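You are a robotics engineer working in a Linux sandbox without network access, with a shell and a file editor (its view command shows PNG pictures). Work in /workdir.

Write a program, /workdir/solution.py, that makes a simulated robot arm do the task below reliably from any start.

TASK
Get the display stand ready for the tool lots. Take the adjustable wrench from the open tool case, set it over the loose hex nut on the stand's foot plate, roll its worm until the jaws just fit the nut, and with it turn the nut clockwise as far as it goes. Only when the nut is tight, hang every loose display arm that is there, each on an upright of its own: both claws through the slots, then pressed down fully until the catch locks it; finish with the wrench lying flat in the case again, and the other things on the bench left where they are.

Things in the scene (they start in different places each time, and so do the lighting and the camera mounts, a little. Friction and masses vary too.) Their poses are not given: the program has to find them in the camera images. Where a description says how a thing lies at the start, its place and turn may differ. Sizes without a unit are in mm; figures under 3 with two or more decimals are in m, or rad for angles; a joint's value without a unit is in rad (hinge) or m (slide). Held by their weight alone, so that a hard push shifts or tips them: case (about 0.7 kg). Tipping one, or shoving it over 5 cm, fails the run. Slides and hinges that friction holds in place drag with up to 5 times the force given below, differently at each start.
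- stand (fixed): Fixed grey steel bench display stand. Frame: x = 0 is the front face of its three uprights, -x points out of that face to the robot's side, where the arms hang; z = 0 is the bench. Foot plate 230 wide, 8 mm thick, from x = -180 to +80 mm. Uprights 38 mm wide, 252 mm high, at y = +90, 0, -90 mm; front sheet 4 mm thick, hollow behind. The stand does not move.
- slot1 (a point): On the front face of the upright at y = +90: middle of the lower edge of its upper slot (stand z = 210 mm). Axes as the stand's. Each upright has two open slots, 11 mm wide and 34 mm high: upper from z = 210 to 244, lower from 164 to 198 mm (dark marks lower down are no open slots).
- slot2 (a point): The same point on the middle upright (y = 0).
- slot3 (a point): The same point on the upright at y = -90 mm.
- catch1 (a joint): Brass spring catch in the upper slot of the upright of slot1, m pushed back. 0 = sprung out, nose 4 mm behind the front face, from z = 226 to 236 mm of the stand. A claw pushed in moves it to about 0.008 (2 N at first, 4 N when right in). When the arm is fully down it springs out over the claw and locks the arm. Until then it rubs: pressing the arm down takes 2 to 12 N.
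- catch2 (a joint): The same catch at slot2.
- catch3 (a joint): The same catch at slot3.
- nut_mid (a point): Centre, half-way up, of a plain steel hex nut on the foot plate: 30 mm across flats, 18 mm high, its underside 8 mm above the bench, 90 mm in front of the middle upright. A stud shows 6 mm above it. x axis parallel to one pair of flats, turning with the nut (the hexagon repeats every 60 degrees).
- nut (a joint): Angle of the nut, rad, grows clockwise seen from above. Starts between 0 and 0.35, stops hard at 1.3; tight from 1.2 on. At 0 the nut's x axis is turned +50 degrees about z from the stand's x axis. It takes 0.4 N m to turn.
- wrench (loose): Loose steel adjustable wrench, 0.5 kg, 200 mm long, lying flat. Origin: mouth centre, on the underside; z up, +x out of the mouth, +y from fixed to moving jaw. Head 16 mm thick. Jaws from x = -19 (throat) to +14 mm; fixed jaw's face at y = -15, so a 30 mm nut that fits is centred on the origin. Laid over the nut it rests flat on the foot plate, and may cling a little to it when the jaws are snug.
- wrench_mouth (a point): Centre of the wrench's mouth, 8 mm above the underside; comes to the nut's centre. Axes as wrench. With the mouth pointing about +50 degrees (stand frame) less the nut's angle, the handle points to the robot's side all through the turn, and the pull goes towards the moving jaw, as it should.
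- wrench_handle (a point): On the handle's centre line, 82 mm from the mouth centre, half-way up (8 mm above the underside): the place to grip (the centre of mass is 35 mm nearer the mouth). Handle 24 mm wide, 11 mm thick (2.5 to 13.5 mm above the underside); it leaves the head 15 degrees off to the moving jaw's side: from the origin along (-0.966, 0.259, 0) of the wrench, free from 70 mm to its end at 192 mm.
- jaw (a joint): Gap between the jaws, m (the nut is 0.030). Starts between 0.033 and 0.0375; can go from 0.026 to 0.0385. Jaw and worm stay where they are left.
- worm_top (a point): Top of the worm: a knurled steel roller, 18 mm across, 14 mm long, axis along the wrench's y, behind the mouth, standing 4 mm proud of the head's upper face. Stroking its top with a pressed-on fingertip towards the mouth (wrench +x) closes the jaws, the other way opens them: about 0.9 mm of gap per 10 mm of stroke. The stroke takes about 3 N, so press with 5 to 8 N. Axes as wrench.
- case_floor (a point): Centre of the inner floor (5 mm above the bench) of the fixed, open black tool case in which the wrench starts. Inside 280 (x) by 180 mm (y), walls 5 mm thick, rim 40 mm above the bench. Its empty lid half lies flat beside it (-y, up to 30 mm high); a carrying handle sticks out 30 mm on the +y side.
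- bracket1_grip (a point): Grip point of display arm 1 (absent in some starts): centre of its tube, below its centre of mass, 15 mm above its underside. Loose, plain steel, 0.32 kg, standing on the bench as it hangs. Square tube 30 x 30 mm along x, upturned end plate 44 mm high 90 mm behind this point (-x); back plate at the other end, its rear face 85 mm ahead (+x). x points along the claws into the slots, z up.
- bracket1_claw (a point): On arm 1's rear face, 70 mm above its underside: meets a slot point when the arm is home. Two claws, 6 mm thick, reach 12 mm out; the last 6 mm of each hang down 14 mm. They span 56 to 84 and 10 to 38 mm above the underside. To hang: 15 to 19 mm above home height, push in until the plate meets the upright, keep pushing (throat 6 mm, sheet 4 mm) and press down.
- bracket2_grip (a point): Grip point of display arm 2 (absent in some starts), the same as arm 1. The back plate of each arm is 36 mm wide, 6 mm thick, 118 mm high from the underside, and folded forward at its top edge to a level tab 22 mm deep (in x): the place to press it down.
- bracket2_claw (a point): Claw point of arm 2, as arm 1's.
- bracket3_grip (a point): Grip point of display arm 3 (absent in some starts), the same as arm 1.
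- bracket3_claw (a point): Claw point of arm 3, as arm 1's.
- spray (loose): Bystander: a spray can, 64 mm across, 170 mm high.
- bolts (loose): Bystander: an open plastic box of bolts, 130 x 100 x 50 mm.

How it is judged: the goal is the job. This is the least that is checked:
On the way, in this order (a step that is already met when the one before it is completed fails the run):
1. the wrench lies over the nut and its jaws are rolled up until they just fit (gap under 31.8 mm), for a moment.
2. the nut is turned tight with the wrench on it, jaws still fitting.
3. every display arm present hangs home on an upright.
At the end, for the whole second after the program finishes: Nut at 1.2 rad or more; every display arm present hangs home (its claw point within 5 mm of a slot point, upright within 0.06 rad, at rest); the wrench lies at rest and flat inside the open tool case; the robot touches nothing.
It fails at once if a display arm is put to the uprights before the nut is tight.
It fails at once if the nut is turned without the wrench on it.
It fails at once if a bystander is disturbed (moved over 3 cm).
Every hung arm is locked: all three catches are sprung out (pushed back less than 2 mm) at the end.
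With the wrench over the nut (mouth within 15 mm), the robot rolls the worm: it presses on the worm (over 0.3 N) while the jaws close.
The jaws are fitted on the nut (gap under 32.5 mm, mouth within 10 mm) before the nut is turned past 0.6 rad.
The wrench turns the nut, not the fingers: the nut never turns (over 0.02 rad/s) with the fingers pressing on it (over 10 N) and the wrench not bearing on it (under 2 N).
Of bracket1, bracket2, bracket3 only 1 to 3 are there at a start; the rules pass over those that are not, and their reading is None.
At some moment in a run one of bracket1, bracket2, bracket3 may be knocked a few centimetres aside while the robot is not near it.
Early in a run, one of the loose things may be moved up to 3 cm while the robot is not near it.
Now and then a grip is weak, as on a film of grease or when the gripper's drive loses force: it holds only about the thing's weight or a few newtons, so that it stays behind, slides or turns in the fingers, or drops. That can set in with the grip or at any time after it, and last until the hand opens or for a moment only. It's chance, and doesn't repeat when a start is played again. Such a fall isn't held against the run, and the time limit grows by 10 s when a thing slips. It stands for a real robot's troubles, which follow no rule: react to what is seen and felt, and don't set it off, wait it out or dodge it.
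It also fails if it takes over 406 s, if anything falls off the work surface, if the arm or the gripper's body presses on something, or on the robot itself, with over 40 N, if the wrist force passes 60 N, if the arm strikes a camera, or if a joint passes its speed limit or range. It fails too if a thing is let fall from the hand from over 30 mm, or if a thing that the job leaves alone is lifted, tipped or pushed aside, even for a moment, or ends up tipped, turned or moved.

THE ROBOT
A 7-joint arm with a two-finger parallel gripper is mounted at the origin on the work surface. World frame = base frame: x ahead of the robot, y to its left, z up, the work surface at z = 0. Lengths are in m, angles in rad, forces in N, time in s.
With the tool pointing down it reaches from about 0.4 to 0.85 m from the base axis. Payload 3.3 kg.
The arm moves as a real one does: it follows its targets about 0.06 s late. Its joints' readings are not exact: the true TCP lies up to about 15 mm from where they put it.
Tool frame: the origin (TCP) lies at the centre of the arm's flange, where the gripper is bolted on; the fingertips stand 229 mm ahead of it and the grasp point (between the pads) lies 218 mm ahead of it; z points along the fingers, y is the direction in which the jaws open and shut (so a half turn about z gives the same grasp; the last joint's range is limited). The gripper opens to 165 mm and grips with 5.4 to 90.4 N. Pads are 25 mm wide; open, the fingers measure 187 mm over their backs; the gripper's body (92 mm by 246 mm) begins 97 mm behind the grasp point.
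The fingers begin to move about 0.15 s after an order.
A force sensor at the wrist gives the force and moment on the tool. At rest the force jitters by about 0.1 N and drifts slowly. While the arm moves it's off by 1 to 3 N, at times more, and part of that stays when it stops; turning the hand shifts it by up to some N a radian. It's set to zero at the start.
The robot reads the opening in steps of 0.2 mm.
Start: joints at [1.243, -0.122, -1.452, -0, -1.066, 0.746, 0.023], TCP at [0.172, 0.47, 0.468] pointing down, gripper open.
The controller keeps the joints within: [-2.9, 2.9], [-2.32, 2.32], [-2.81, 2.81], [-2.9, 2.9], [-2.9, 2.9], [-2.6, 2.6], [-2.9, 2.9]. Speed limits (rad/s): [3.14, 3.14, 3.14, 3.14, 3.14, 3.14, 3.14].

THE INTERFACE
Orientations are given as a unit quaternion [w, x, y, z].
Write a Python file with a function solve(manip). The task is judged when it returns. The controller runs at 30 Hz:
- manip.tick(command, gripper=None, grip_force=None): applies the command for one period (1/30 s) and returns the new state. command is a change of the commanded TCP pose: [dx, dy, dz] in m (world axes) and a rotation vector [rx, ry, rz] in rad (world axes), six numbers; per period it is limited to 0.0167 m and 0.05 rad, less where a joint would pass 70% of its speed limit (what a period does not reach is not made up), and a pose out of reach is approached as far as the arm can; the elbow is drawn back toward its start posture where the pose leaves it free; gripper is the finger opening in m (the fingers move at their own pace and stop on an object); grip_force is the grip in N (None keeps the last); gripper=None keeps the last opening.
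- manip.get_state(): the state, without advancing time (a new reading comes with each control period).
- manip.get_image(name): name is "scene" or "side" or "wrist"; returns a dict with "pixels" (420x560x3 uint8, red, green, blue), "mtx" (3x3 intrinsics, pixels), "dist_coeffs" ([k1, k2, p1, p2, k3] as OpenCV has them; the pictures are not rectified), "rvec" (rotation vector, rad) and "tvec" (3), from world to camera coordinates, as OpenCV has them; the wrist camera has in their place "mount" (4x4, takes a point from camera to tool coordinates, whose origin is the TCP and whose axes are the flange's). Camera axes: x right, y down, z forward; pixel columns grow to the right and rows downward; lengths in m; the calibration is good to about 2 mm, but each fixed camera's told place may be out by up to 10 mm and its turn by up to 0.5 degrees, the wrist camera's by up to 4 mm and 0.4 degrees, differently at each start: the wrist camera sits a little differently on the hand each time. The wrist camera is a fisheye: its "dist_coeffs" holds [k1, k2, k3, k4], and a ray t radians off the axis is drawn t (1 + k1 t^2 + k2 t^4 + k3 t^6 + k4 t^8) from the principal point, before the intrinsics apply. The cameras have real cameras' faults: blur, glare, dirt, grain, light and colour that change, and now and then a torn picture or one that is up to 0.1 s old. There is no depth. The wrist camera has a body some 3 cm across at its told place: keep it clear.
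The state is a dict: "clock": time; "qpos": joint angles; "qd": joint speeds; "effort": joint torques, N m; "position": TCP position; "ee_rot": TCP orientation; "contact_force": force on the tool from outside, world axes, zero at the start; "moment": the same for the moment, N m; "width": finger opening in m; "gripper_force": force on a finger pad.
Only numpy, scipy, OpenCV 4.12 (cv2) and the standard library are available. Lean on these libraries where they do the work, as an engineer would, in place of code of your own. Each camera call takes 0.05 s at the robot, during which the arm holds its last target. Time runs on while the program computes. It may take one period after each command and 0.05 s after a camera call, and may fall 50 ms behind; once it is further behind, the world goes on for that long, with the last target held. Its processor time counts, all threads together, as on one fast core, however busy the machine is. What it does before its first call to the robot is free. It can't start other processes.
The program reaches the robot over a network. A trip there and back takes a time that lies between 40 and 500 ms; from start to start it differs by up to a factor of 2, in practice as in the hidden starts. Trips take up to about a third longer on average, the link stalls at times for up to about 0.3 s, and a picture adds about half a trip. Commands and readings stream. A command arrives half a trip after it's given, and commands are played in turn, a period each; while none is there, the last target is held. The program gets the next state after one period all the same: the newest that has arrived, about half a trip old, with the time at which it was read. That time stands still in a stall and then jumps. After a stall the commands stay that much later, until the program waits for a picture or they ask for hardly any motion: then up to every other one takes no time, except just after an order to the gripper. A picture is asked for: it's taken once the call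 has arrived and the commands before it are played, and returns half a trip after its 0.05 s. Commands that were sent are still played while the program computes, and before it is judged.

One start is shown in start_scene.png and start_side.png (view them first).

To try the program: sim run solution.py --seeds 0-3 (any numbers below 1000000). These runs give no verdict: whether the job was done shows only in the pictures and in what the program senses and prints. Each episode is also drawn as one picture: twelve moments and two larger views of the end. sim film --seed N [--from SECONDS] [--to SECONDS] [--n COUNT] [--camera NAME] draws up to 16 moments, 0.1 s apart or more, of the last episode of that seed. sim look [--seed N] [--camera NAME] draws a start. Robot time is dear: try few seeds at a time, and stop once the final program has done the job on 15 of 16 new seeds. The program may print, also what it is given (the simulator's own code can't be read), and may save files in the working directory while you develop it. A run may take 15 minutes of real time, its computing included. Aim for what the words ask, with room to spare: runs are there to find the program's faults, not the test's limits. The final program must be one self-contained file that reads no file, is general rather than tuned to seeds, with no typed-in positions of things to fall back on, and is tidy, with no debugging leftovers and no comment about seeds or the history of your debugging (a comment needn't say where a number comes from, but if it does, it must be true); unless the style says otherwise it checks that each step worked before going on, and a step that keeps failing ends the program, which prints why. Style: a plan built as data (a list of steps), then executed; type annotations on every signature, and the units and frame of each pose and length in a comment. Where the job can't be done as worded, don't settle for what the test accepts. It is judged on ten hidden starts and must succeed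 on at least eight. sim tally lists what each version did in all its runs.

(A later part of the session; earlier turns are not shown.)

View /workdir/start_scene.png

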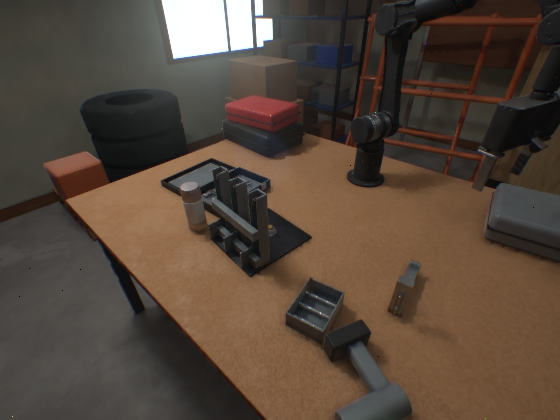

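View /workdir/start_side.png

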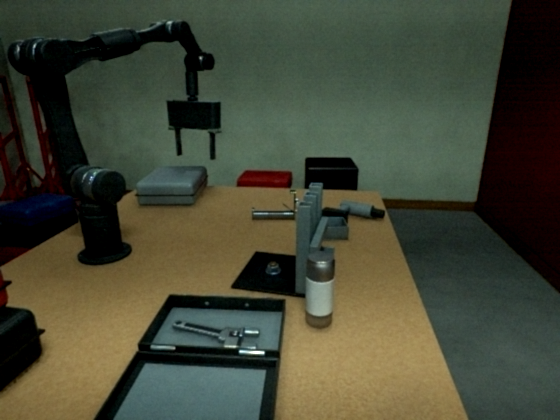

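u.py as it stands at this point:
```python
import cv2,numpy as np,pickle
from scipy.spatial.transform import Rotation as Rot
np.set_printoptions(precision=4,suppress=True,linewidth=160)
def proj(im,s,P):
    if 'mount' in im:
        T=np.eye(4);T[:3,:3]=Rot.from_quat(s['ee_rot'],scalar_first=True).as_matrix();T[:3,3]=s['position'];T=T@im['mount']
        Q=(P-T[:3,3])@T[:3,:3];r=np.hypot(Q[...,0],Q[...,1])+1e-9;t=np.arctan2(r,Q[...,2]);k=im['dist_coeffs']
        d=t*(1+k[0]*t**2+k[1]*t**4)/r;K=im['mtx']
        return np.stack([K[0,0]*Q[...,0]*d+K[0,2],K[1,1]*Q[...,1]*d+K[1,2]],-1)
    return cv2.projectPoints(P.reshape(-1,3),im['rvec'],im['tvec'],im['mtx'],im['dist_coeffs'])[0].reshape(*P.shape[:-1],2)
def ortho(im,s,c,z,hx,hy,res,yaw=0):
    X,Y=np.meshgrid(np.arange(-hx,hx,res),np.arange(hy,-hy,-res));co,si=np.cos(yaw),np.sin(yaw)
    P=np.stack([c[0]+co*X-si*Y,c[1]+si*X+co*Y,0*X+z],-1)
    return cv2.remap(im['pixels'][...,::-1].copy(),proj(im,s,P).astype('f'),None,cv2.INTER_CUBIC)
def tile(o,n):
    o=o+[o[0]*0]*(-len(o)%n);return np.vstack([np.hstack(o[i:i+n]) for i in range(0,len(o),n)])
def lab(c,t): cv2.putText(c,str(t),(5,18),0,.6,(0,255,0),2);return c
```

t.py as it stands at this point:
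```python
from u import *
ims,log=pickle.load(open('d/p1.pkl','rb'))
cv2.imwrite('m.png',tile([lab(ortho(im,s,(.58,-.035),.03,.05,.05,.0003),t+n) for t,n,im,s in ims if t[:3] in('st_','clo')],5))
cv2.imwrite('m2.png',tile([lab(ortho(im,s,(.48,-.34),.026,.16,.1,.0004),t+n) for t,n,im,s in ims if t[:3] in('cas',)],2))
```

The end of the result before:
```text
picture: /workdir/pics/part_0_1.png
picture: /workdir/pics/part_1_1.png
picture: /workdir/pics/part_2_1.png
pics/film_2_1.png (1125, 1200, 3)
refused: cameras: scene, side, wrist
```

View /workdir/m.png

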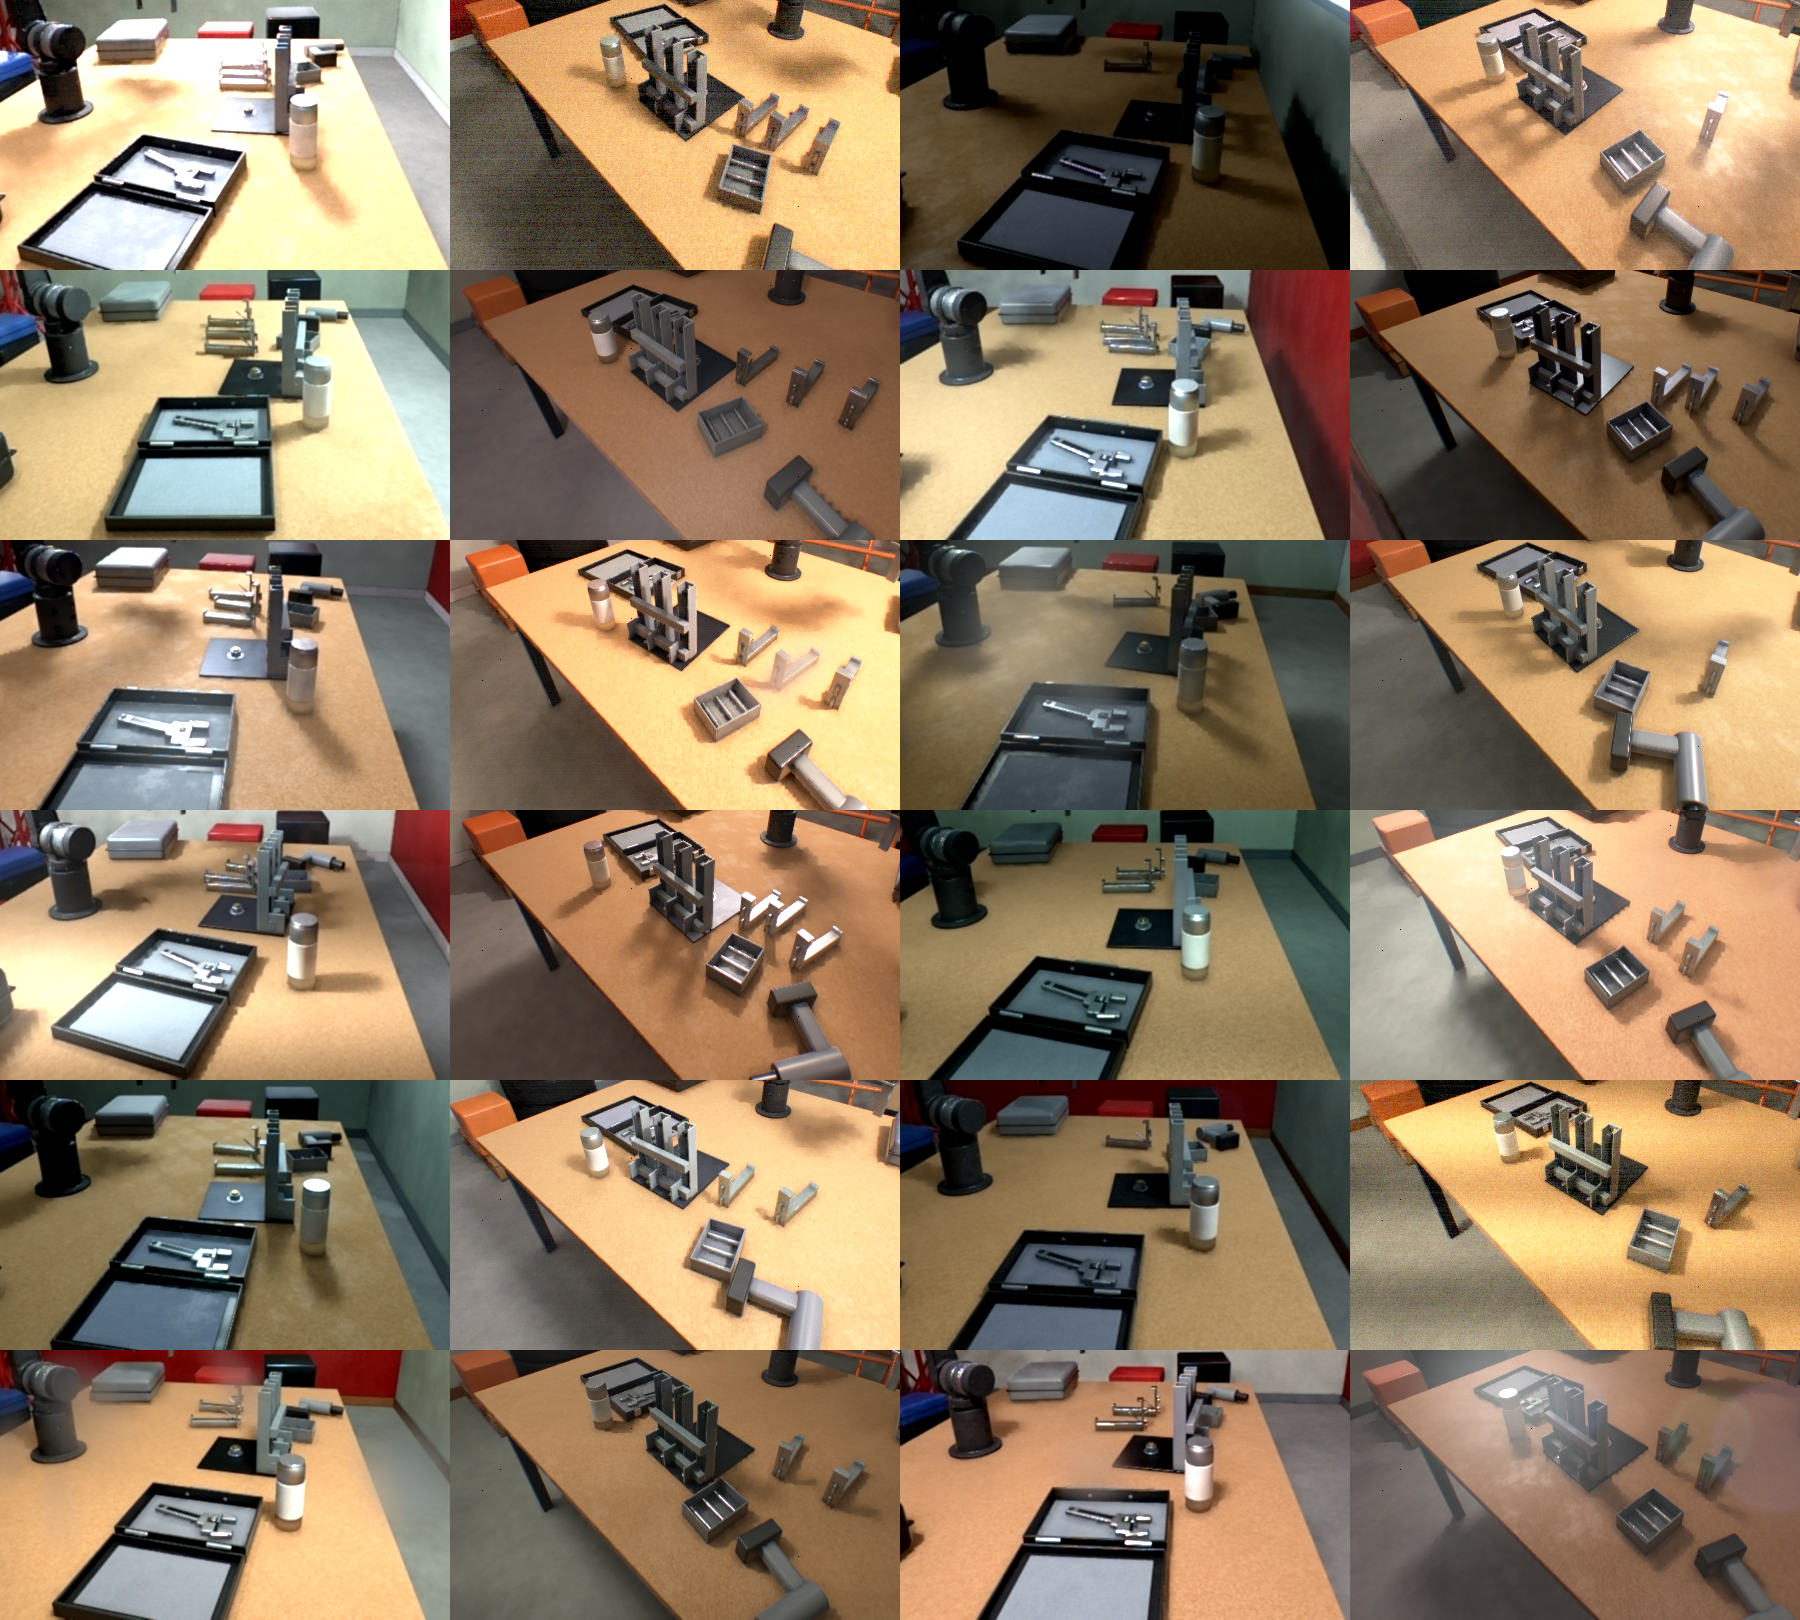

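```bash
cd /workdir; python3 -c "
from u import *
a=[cv2.imread(f'pics/part_{i}_1.png') for i in range(3)];print([x.shape for x in a])
cv2.imwrite('m.png',np.hstack([cv2.resize(x,None,fx=900/x.shape[1],fy=900/x.shape[1],interpolation=cv2.INTER_CUBIC) for x in a[:2]]))
h,w=a[0].shape[:2]
cv2.imwrite('m2.png',cv2.resize(a[0][int(h*.1):int(h*.6),int(w*.35):int(w*.7)],None,fx=5,fy=5,interpolation=cv2.INTER_CUBIC))"
```

View /workdir/m.png

View /workdir/m2.png

```text
[(450, 1200, 3), (450, 1200, 3), (450, 1200, 3)]
```

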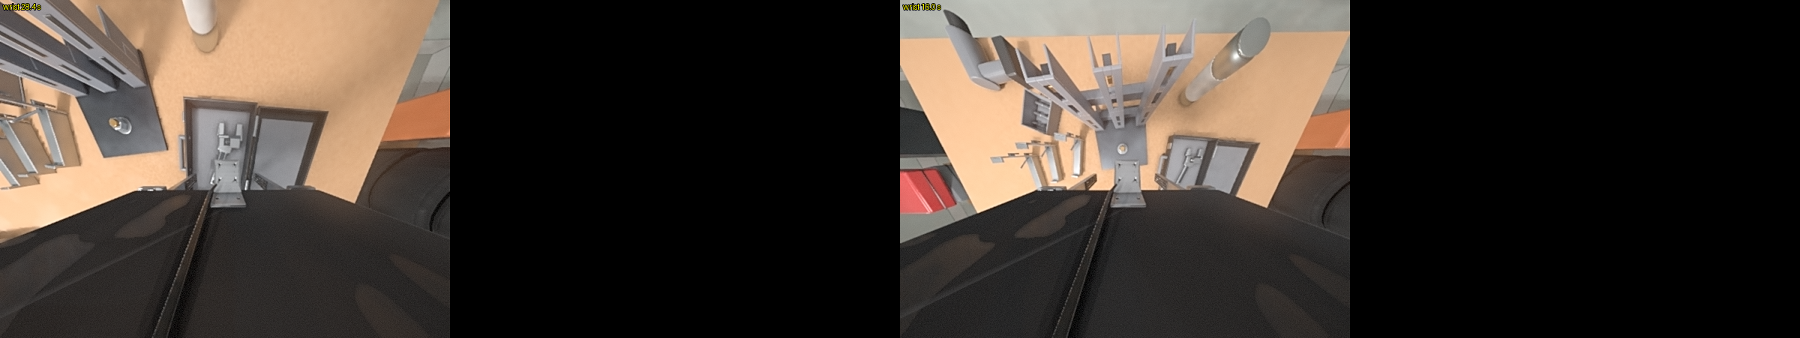

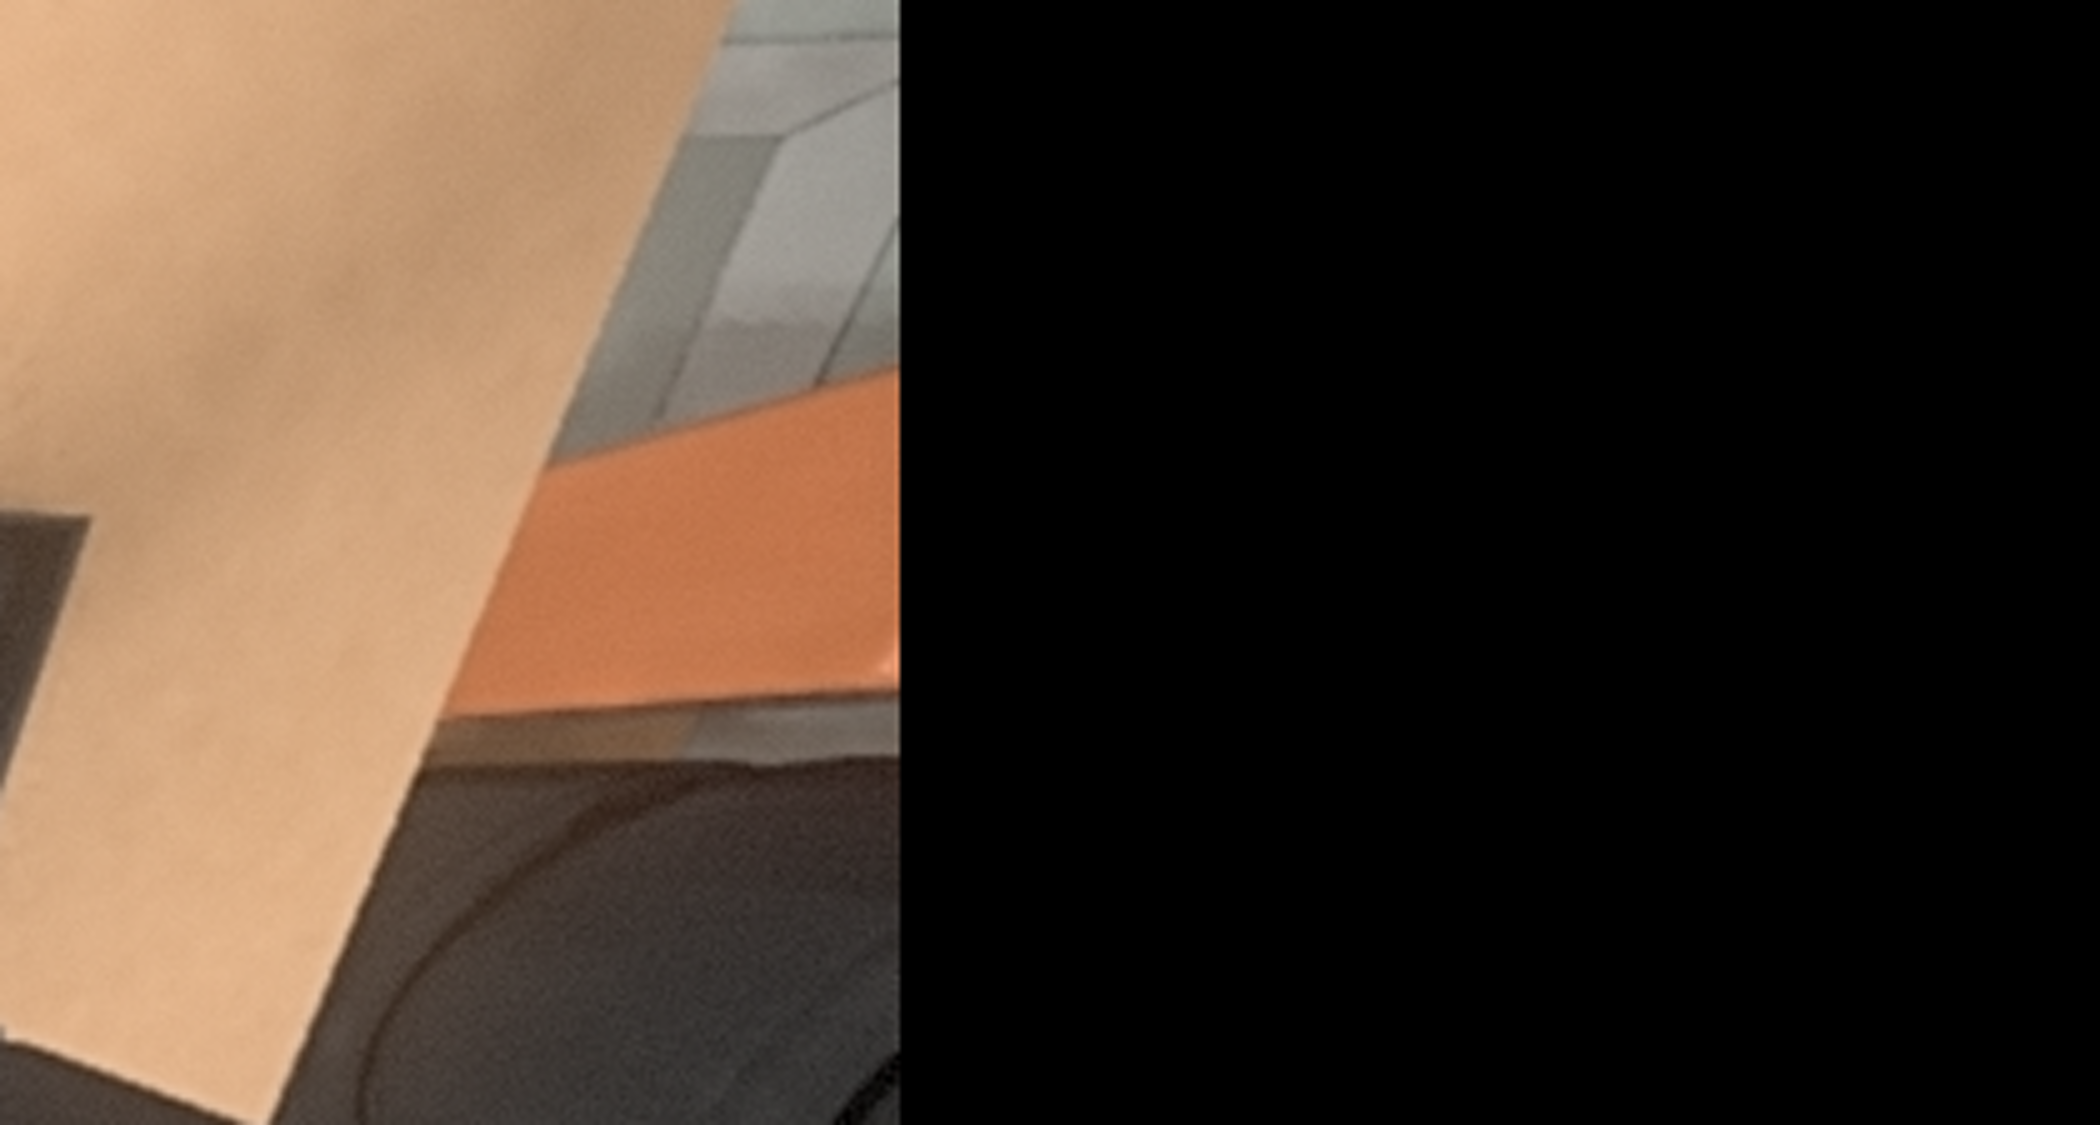

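```bash
cd /workdir; cat >> u.py <<'E'
import subprocess
def film(seed,t,cam='wrist'):
    o=subprocess.run(f'sim film --seed {seed} --from {t} --to {t+.05} --n 1 --camera {cam}',shell=True,capture_output=True,text=True).stdout
    return cv2.imread(o.split()[-1])[:450,:600]
def filmortho(img,mount,s,c,z,hx,hy,res,yaw=0,f=142.9):
    X,Y=np.meshgrid(np.arange(-hx,hx,res),np.arange(hy,-hy,-res));co,si=np.cos(yaw),np.sin(yaw)
    P=np.stack([c[0]+co*X-si*Y,c[1]+si*X+co*Y,0*X+z],-1)
    T=np.eye(4);T[:3,:3]=Rot.from_quat(s['ee_rot'],scalar_first=True).as_matrix();T[:3,3]=s['position'];T=T@mount
    Q=(P-T[:3,3])@T[:3,:3]
    return cv2.remap(img,(Q[...,:2]/Q[...,2:]*f+[299.5,224.5]).astype('f'),None,cv2.INTER_CUBIC)
E
cat > t.py <<'E'
from u import *
ims,log=pickle.load(open('d/p1.pkl','rb'))
o=[];o2=[]
for t,n,im,s in ims:
    if n=='wrist' and t in('case_lo','case_lo2','closed'):
        f=film(1,s['clock']-(.6 if t=='case_lo' else .3))
        o+=[filmortho(f,im['mount'],s,(.48,-.34),.026,.17,.11,.0004),ortho(im,s,(.48,-.34),.026,.17,.11,.0004)]
    if n=='wrist' and t in('st_mid','st_lo','br_lo','st_top'):
        f=film(1,s['clock']-(.6 if t=='st_lo' else .3));o2.append(cv2.resize(f[20:290,130:470],None,fx=2.7,fy=2.7,interpolation=cv2.INTER_CUBIC))
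cv2.imwrite('m.png',tile(o,2));cv2.imwrite('m2.png',tile(o2,2))
E
python3 t.py
```

View /workdir/m.png

View /workdir/m2.png

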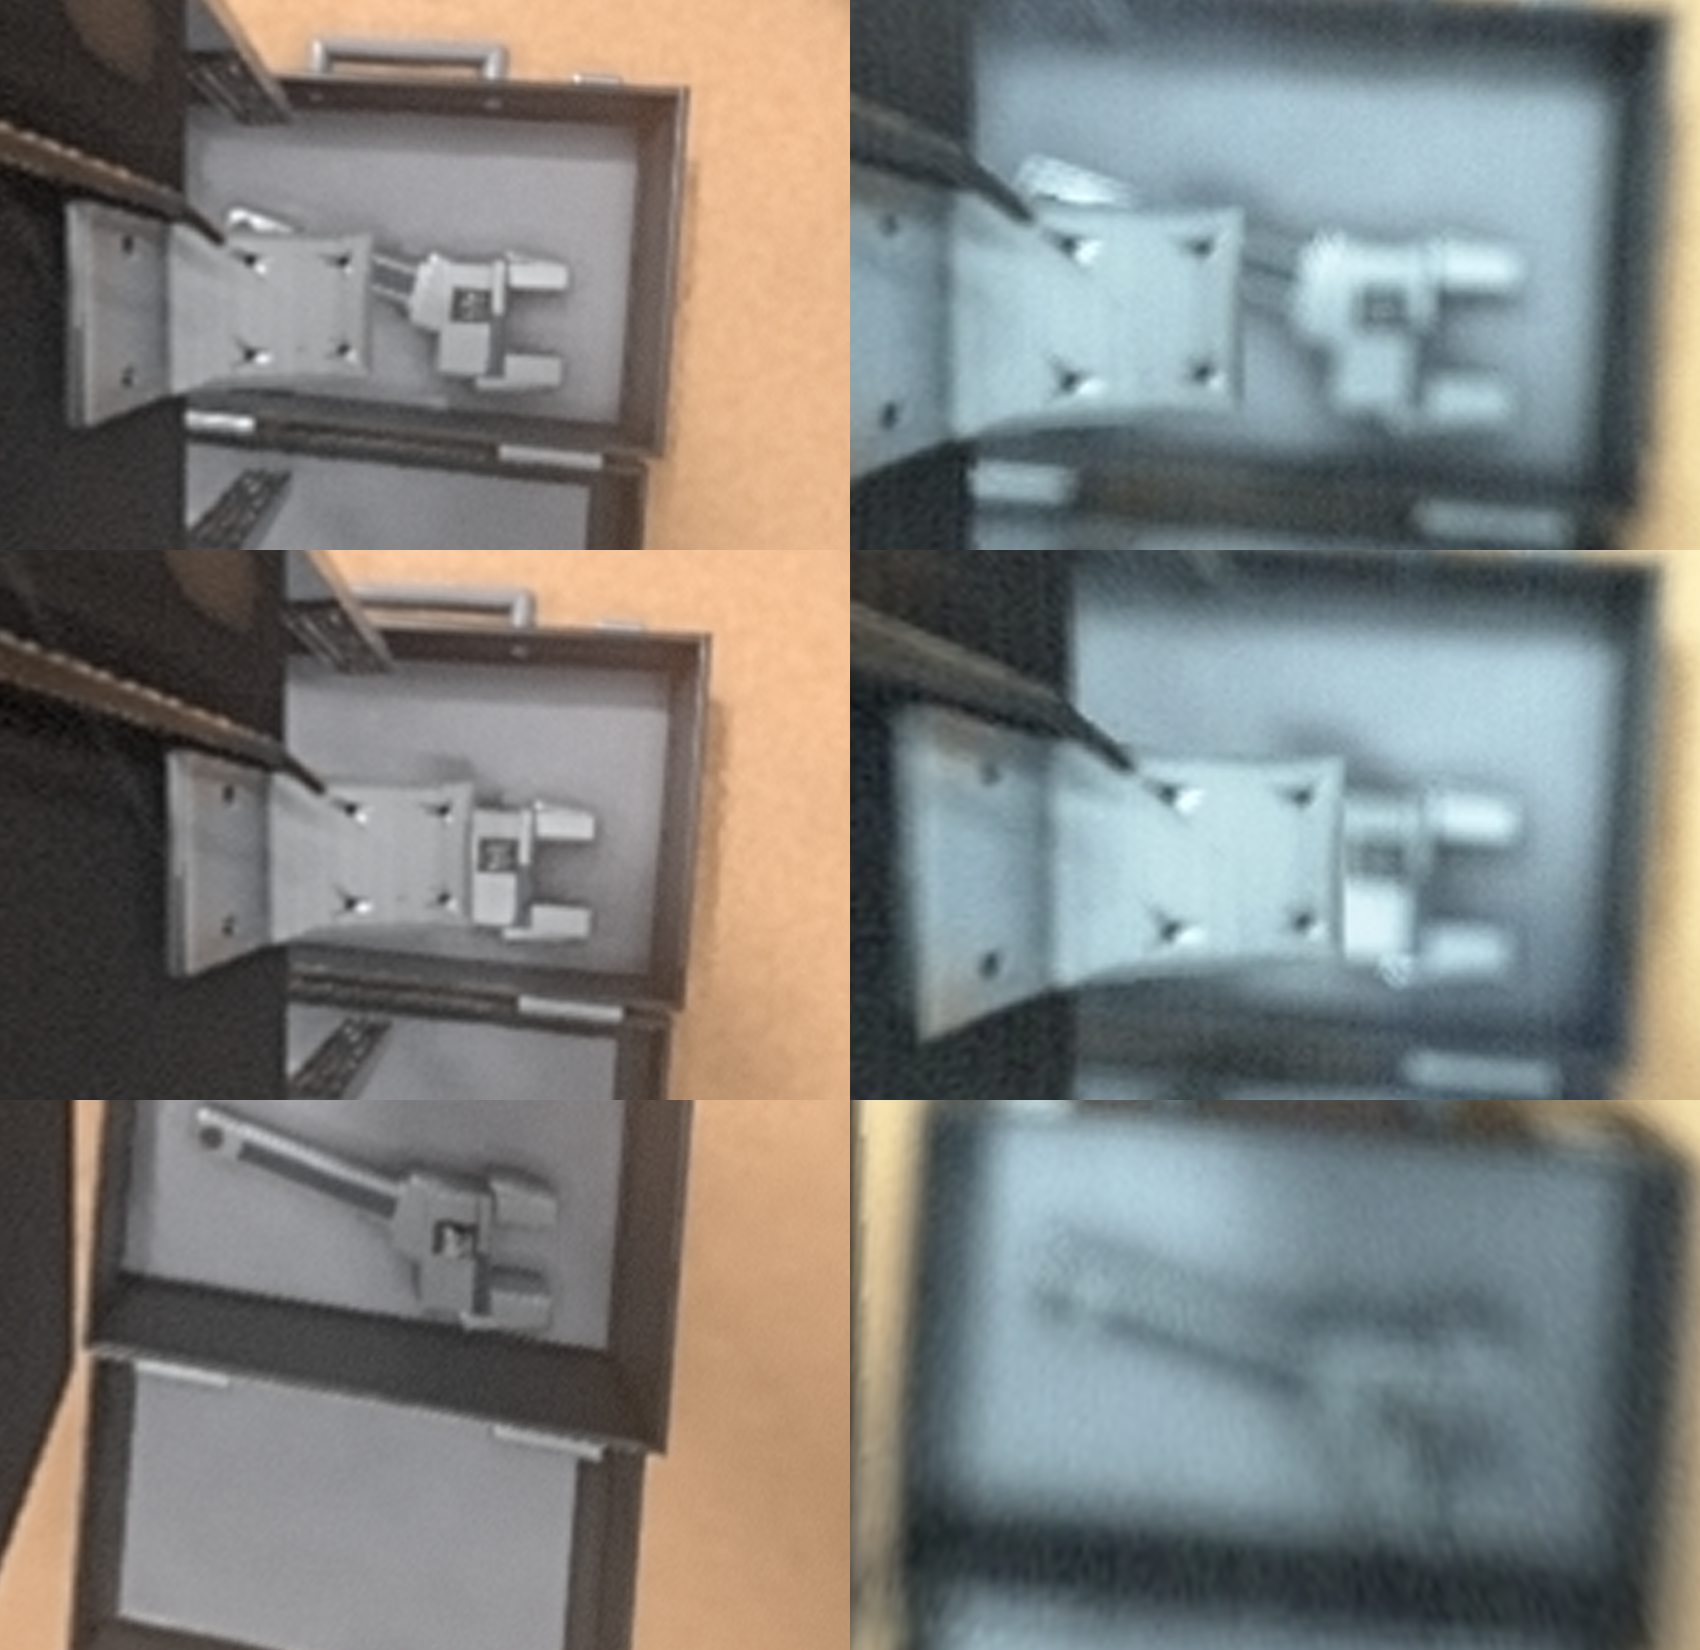

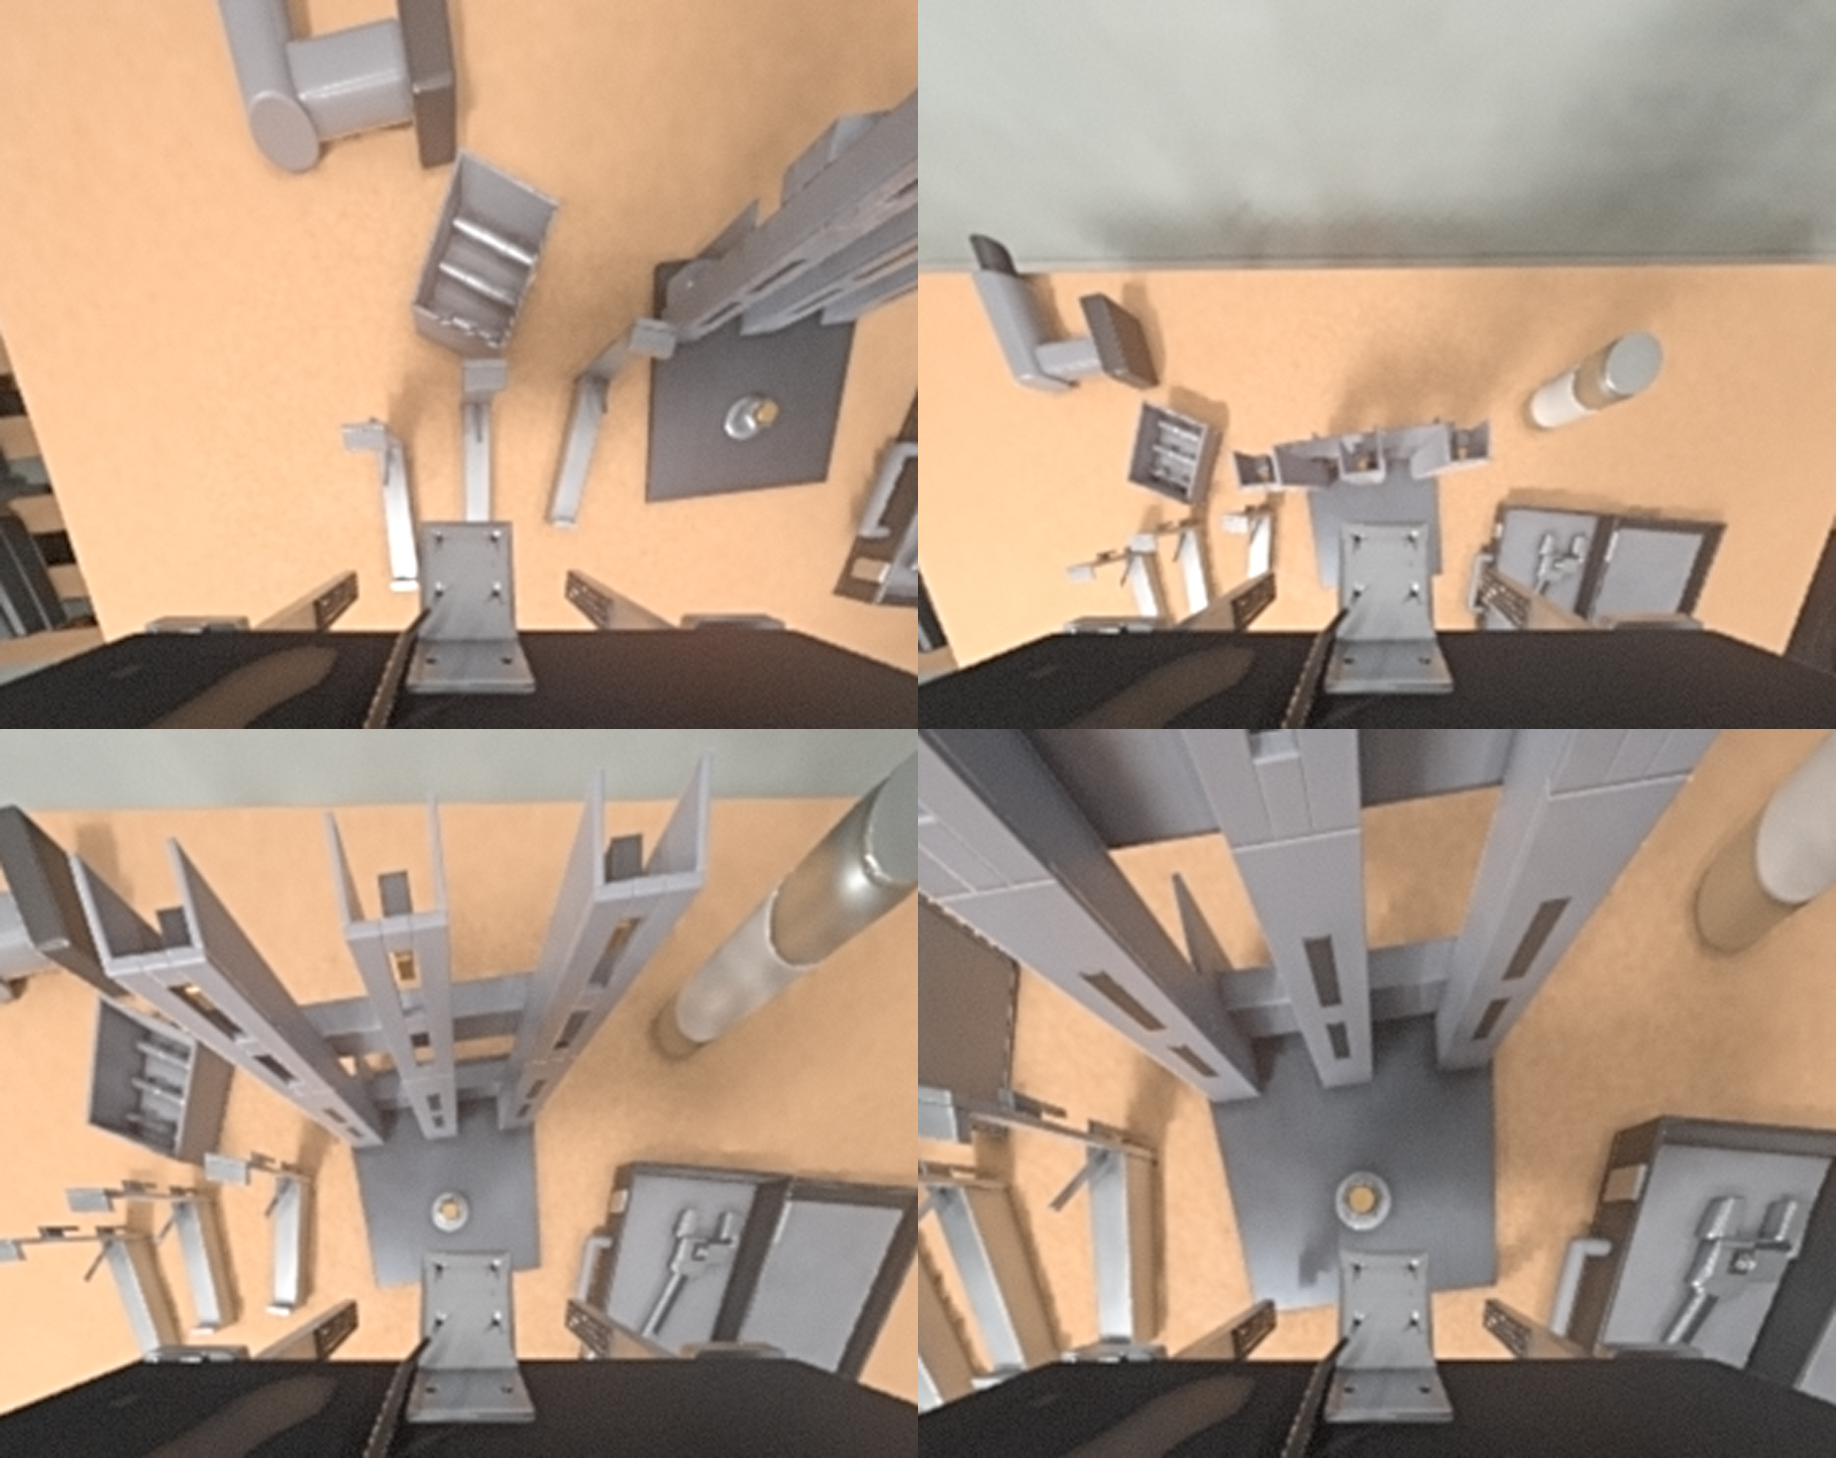

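```bash
cd /workdir; sed -n '1,/^def solve/p' p1.py | sed '$d' > base.py; cat base.py > p2.py; cat >> p2.py <<'E'
def solve(m):
    import time
    a=A(m);D=np.radians
    a.snap('start',('scene','side'))
    a.move([.35,.33,.50],down(0),.4);a.snap('A')
    a.move([.37,.30,.39],down(0),.4);a.snap('A2')
    a.move([.37,.0,.50],down(0),.4);a.snap('B')
    a.move([.47,-.03,.40],down(0),.4);a.snap('B2')
    a.move([.47,-.03,.40],down(D(-50)),.4);a.snap('B3')
    a.move([.35,-.3,.50],down(0),.4);a.snap('C')
    a.move([.38,-.31,.30],down(D(-10)),.4);a.snap('C2')
    a.move([.45,-.33,.30],down(D(-10)),.4);a.snap('C3')
    pickle.dump((a.ims,a.log),open('d/p2_%d.pkl'%(time.time()*1e3),'wb'))
E
for s in 2 5 6 9 14 16; do sim run p2.py --seeds $s | grep -v '^    '; mv d/p2_1*.pkl d/s$s.pkl; done
cat > t.py <<'E'
from u import *
o=[]
for sd in (2,5,6,9,14,16):
    ims,log=pickle.load(open(f'd/s{sd}.pkl','rb'));print(ims[2][2]['mount'][:3].ravel(),ims[2][2]['mtx'].ravel(),ims[2][2]['dist_coeffs'],[round(i[3]['clock'],1) for i in ims])
    o+=[lab(cv2.resize(im['pixels'][50:260,140:420,::-1],None,fx=1.35,fy=1.35,interpolation=cv2.INTER_CUBIC),f'{sd} {t}') for t,n,im,s in ims if t in('A','B','B2','C2','C3')]
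cv2.imwrite('m.png',tile(o,5))
E
python3 t.py
```

View /workdir/m.png

```text
seed 2: ran (17.36 s)
  peaks (forces smoothed over 0.04 s; joint_speed as a share of its limit): {'wrist_N': 6.46, 'joint_speed': 0.56}
  printed:
seed 2 drawn, picture: /workdir/pics/film_3_2.png
1 run
seed 5: ran (18.51 s)
  peaks (forces smoothed over 0.04 s; joint_speed as a share of its limit): {'wrist_N': 5.86, 'joint_speed': 0.57}
  printed:
seed 5 drawn, picture: /workdir/pics/film_4_5.png
1 run
seed 6: ran (17.72 s)
  peaks (forces smoothed over 0.04 s; joint_speed as a share of its limit): {'wrist_N': 6.96, 'joint_speed': 0.56}
  printed:
seed 6 drawn, picture: /workdir/pics/film_5_6.png
1 run
seed 9: ran (17.94 s)
  peaks (forces smoothed over 0.04 s; joint_speed as a share of its limit): {'wrist_N': 9.42, 'joint_speed': 0.56}
  printed:
seed 9 drawn, picture: /workdir/pics/film_6_9.png
1 run
seed 14: ran (17.72 s)
  peaks (forces smoothed over 0.04 s; joint_speed as a share of its limit): {'wrist_N': 6.57, 'joint_speed': 0.56}
  printed:
seed 14 drawn, picture: /workdir/pics/film_7_14.png
1 run
seed 16: ran (16.88 s)
  peaks (forces smoothed over 0.04 s; joint_speed as a share of its limit): {'wrist_N': 4.81, 'joint_speed': 0.56}
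  printed:
seed 16 drawn, picture: /workdir/pics/film_8_16.png
1 run
[-0.0005  0.9774  0.2112 -0.0701 -1.     -0.0006  0.0004  0.0038  0.0005 -0.2112  0.9774  0.019 ] [133.4375   0.     280.375    0.     133.175  207.4437   0.       0.       1.    ] [ 0.1013 -0.0175  0.      0.    ] [0.8, 1.1, 3.8, 5.2, 7.2, 8.6, 10.8, 13.0, 14.6, 15.9]
[-0.0005  0.9774  0.2112 -0.0701 -1.     -0.0006  0.0004  0.0038  0.0005 -0.2112  0.9774  0.019 ] [133.4375   0.     280.375    0.     133.175  207.4437   0.       0.       1.    ] [ 0.1013 -0.0175  0.      0.    ] [0.9, 1.3, 4.2, 5.6, 7.7, 9.2, 11.4, 13.8, 15.5, 16.9]
[-0.0005  0.9774  0.2112 -0.0701 -1.     -0.0006  0.0004  0.0038  0.0005 -0.2112  0.9774  0.019 ] [133.4375   0.     280.375    0.     133.175  207.4437   0.       0.       1.    ] [ 0.1013 -0.0175  0.      0.    ] [0.8, 1.3, 4.0, 5.3, 7.3, 8.8, 10.9, 13.1, 14.9, 16.2]
[-0.0005  0.9774  0.2112 -0.0701 -1.     -0.0006  0.0004  0.0038  0.0005 -0.2112  0.9774  0.019 ] [133.4375   0.     280.375    0.     133.175  207.4437   0.       0.       1.    ] [ 0.1013 -0.0175  0.      0.    ] [0.8, 1.2, 4.0, 5.3, 7.5, 8.9, 11.1, 13.4, 15.1, 16.4]
[-0.0005  0.9774  0.2112 -0.0701 -1.     -0.0006  0.0004  0.0038  0.0005 -0.2112  0.9774  0.019 ] [133.4375   0.     280.375    0.     133.175  207.4437   0.       0.       1.    ] [ 0.1013 -0.0175  0.      0.    ] [0.8, 1.2, 3.9, 5.2, 7.2, 8.7, 10.9, 13.1, 14.7, 16.0]
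[-0.0005  0.9774  0.2112 -0.0701 -1.     -0.0006  0.0004  0.0038  0.0005 -0.2112  0.9774  0.019 ] [133.4375   0.     280.375    0.     133.175  207.4437   0.       0.       1.    ] [ 0.1013 -0.0175  0.      0.    ] [0.8, 1.1, 3.7, 5.0, 7.0, 8.4, 10.6, 12.6, 14.2, 15.4]
```

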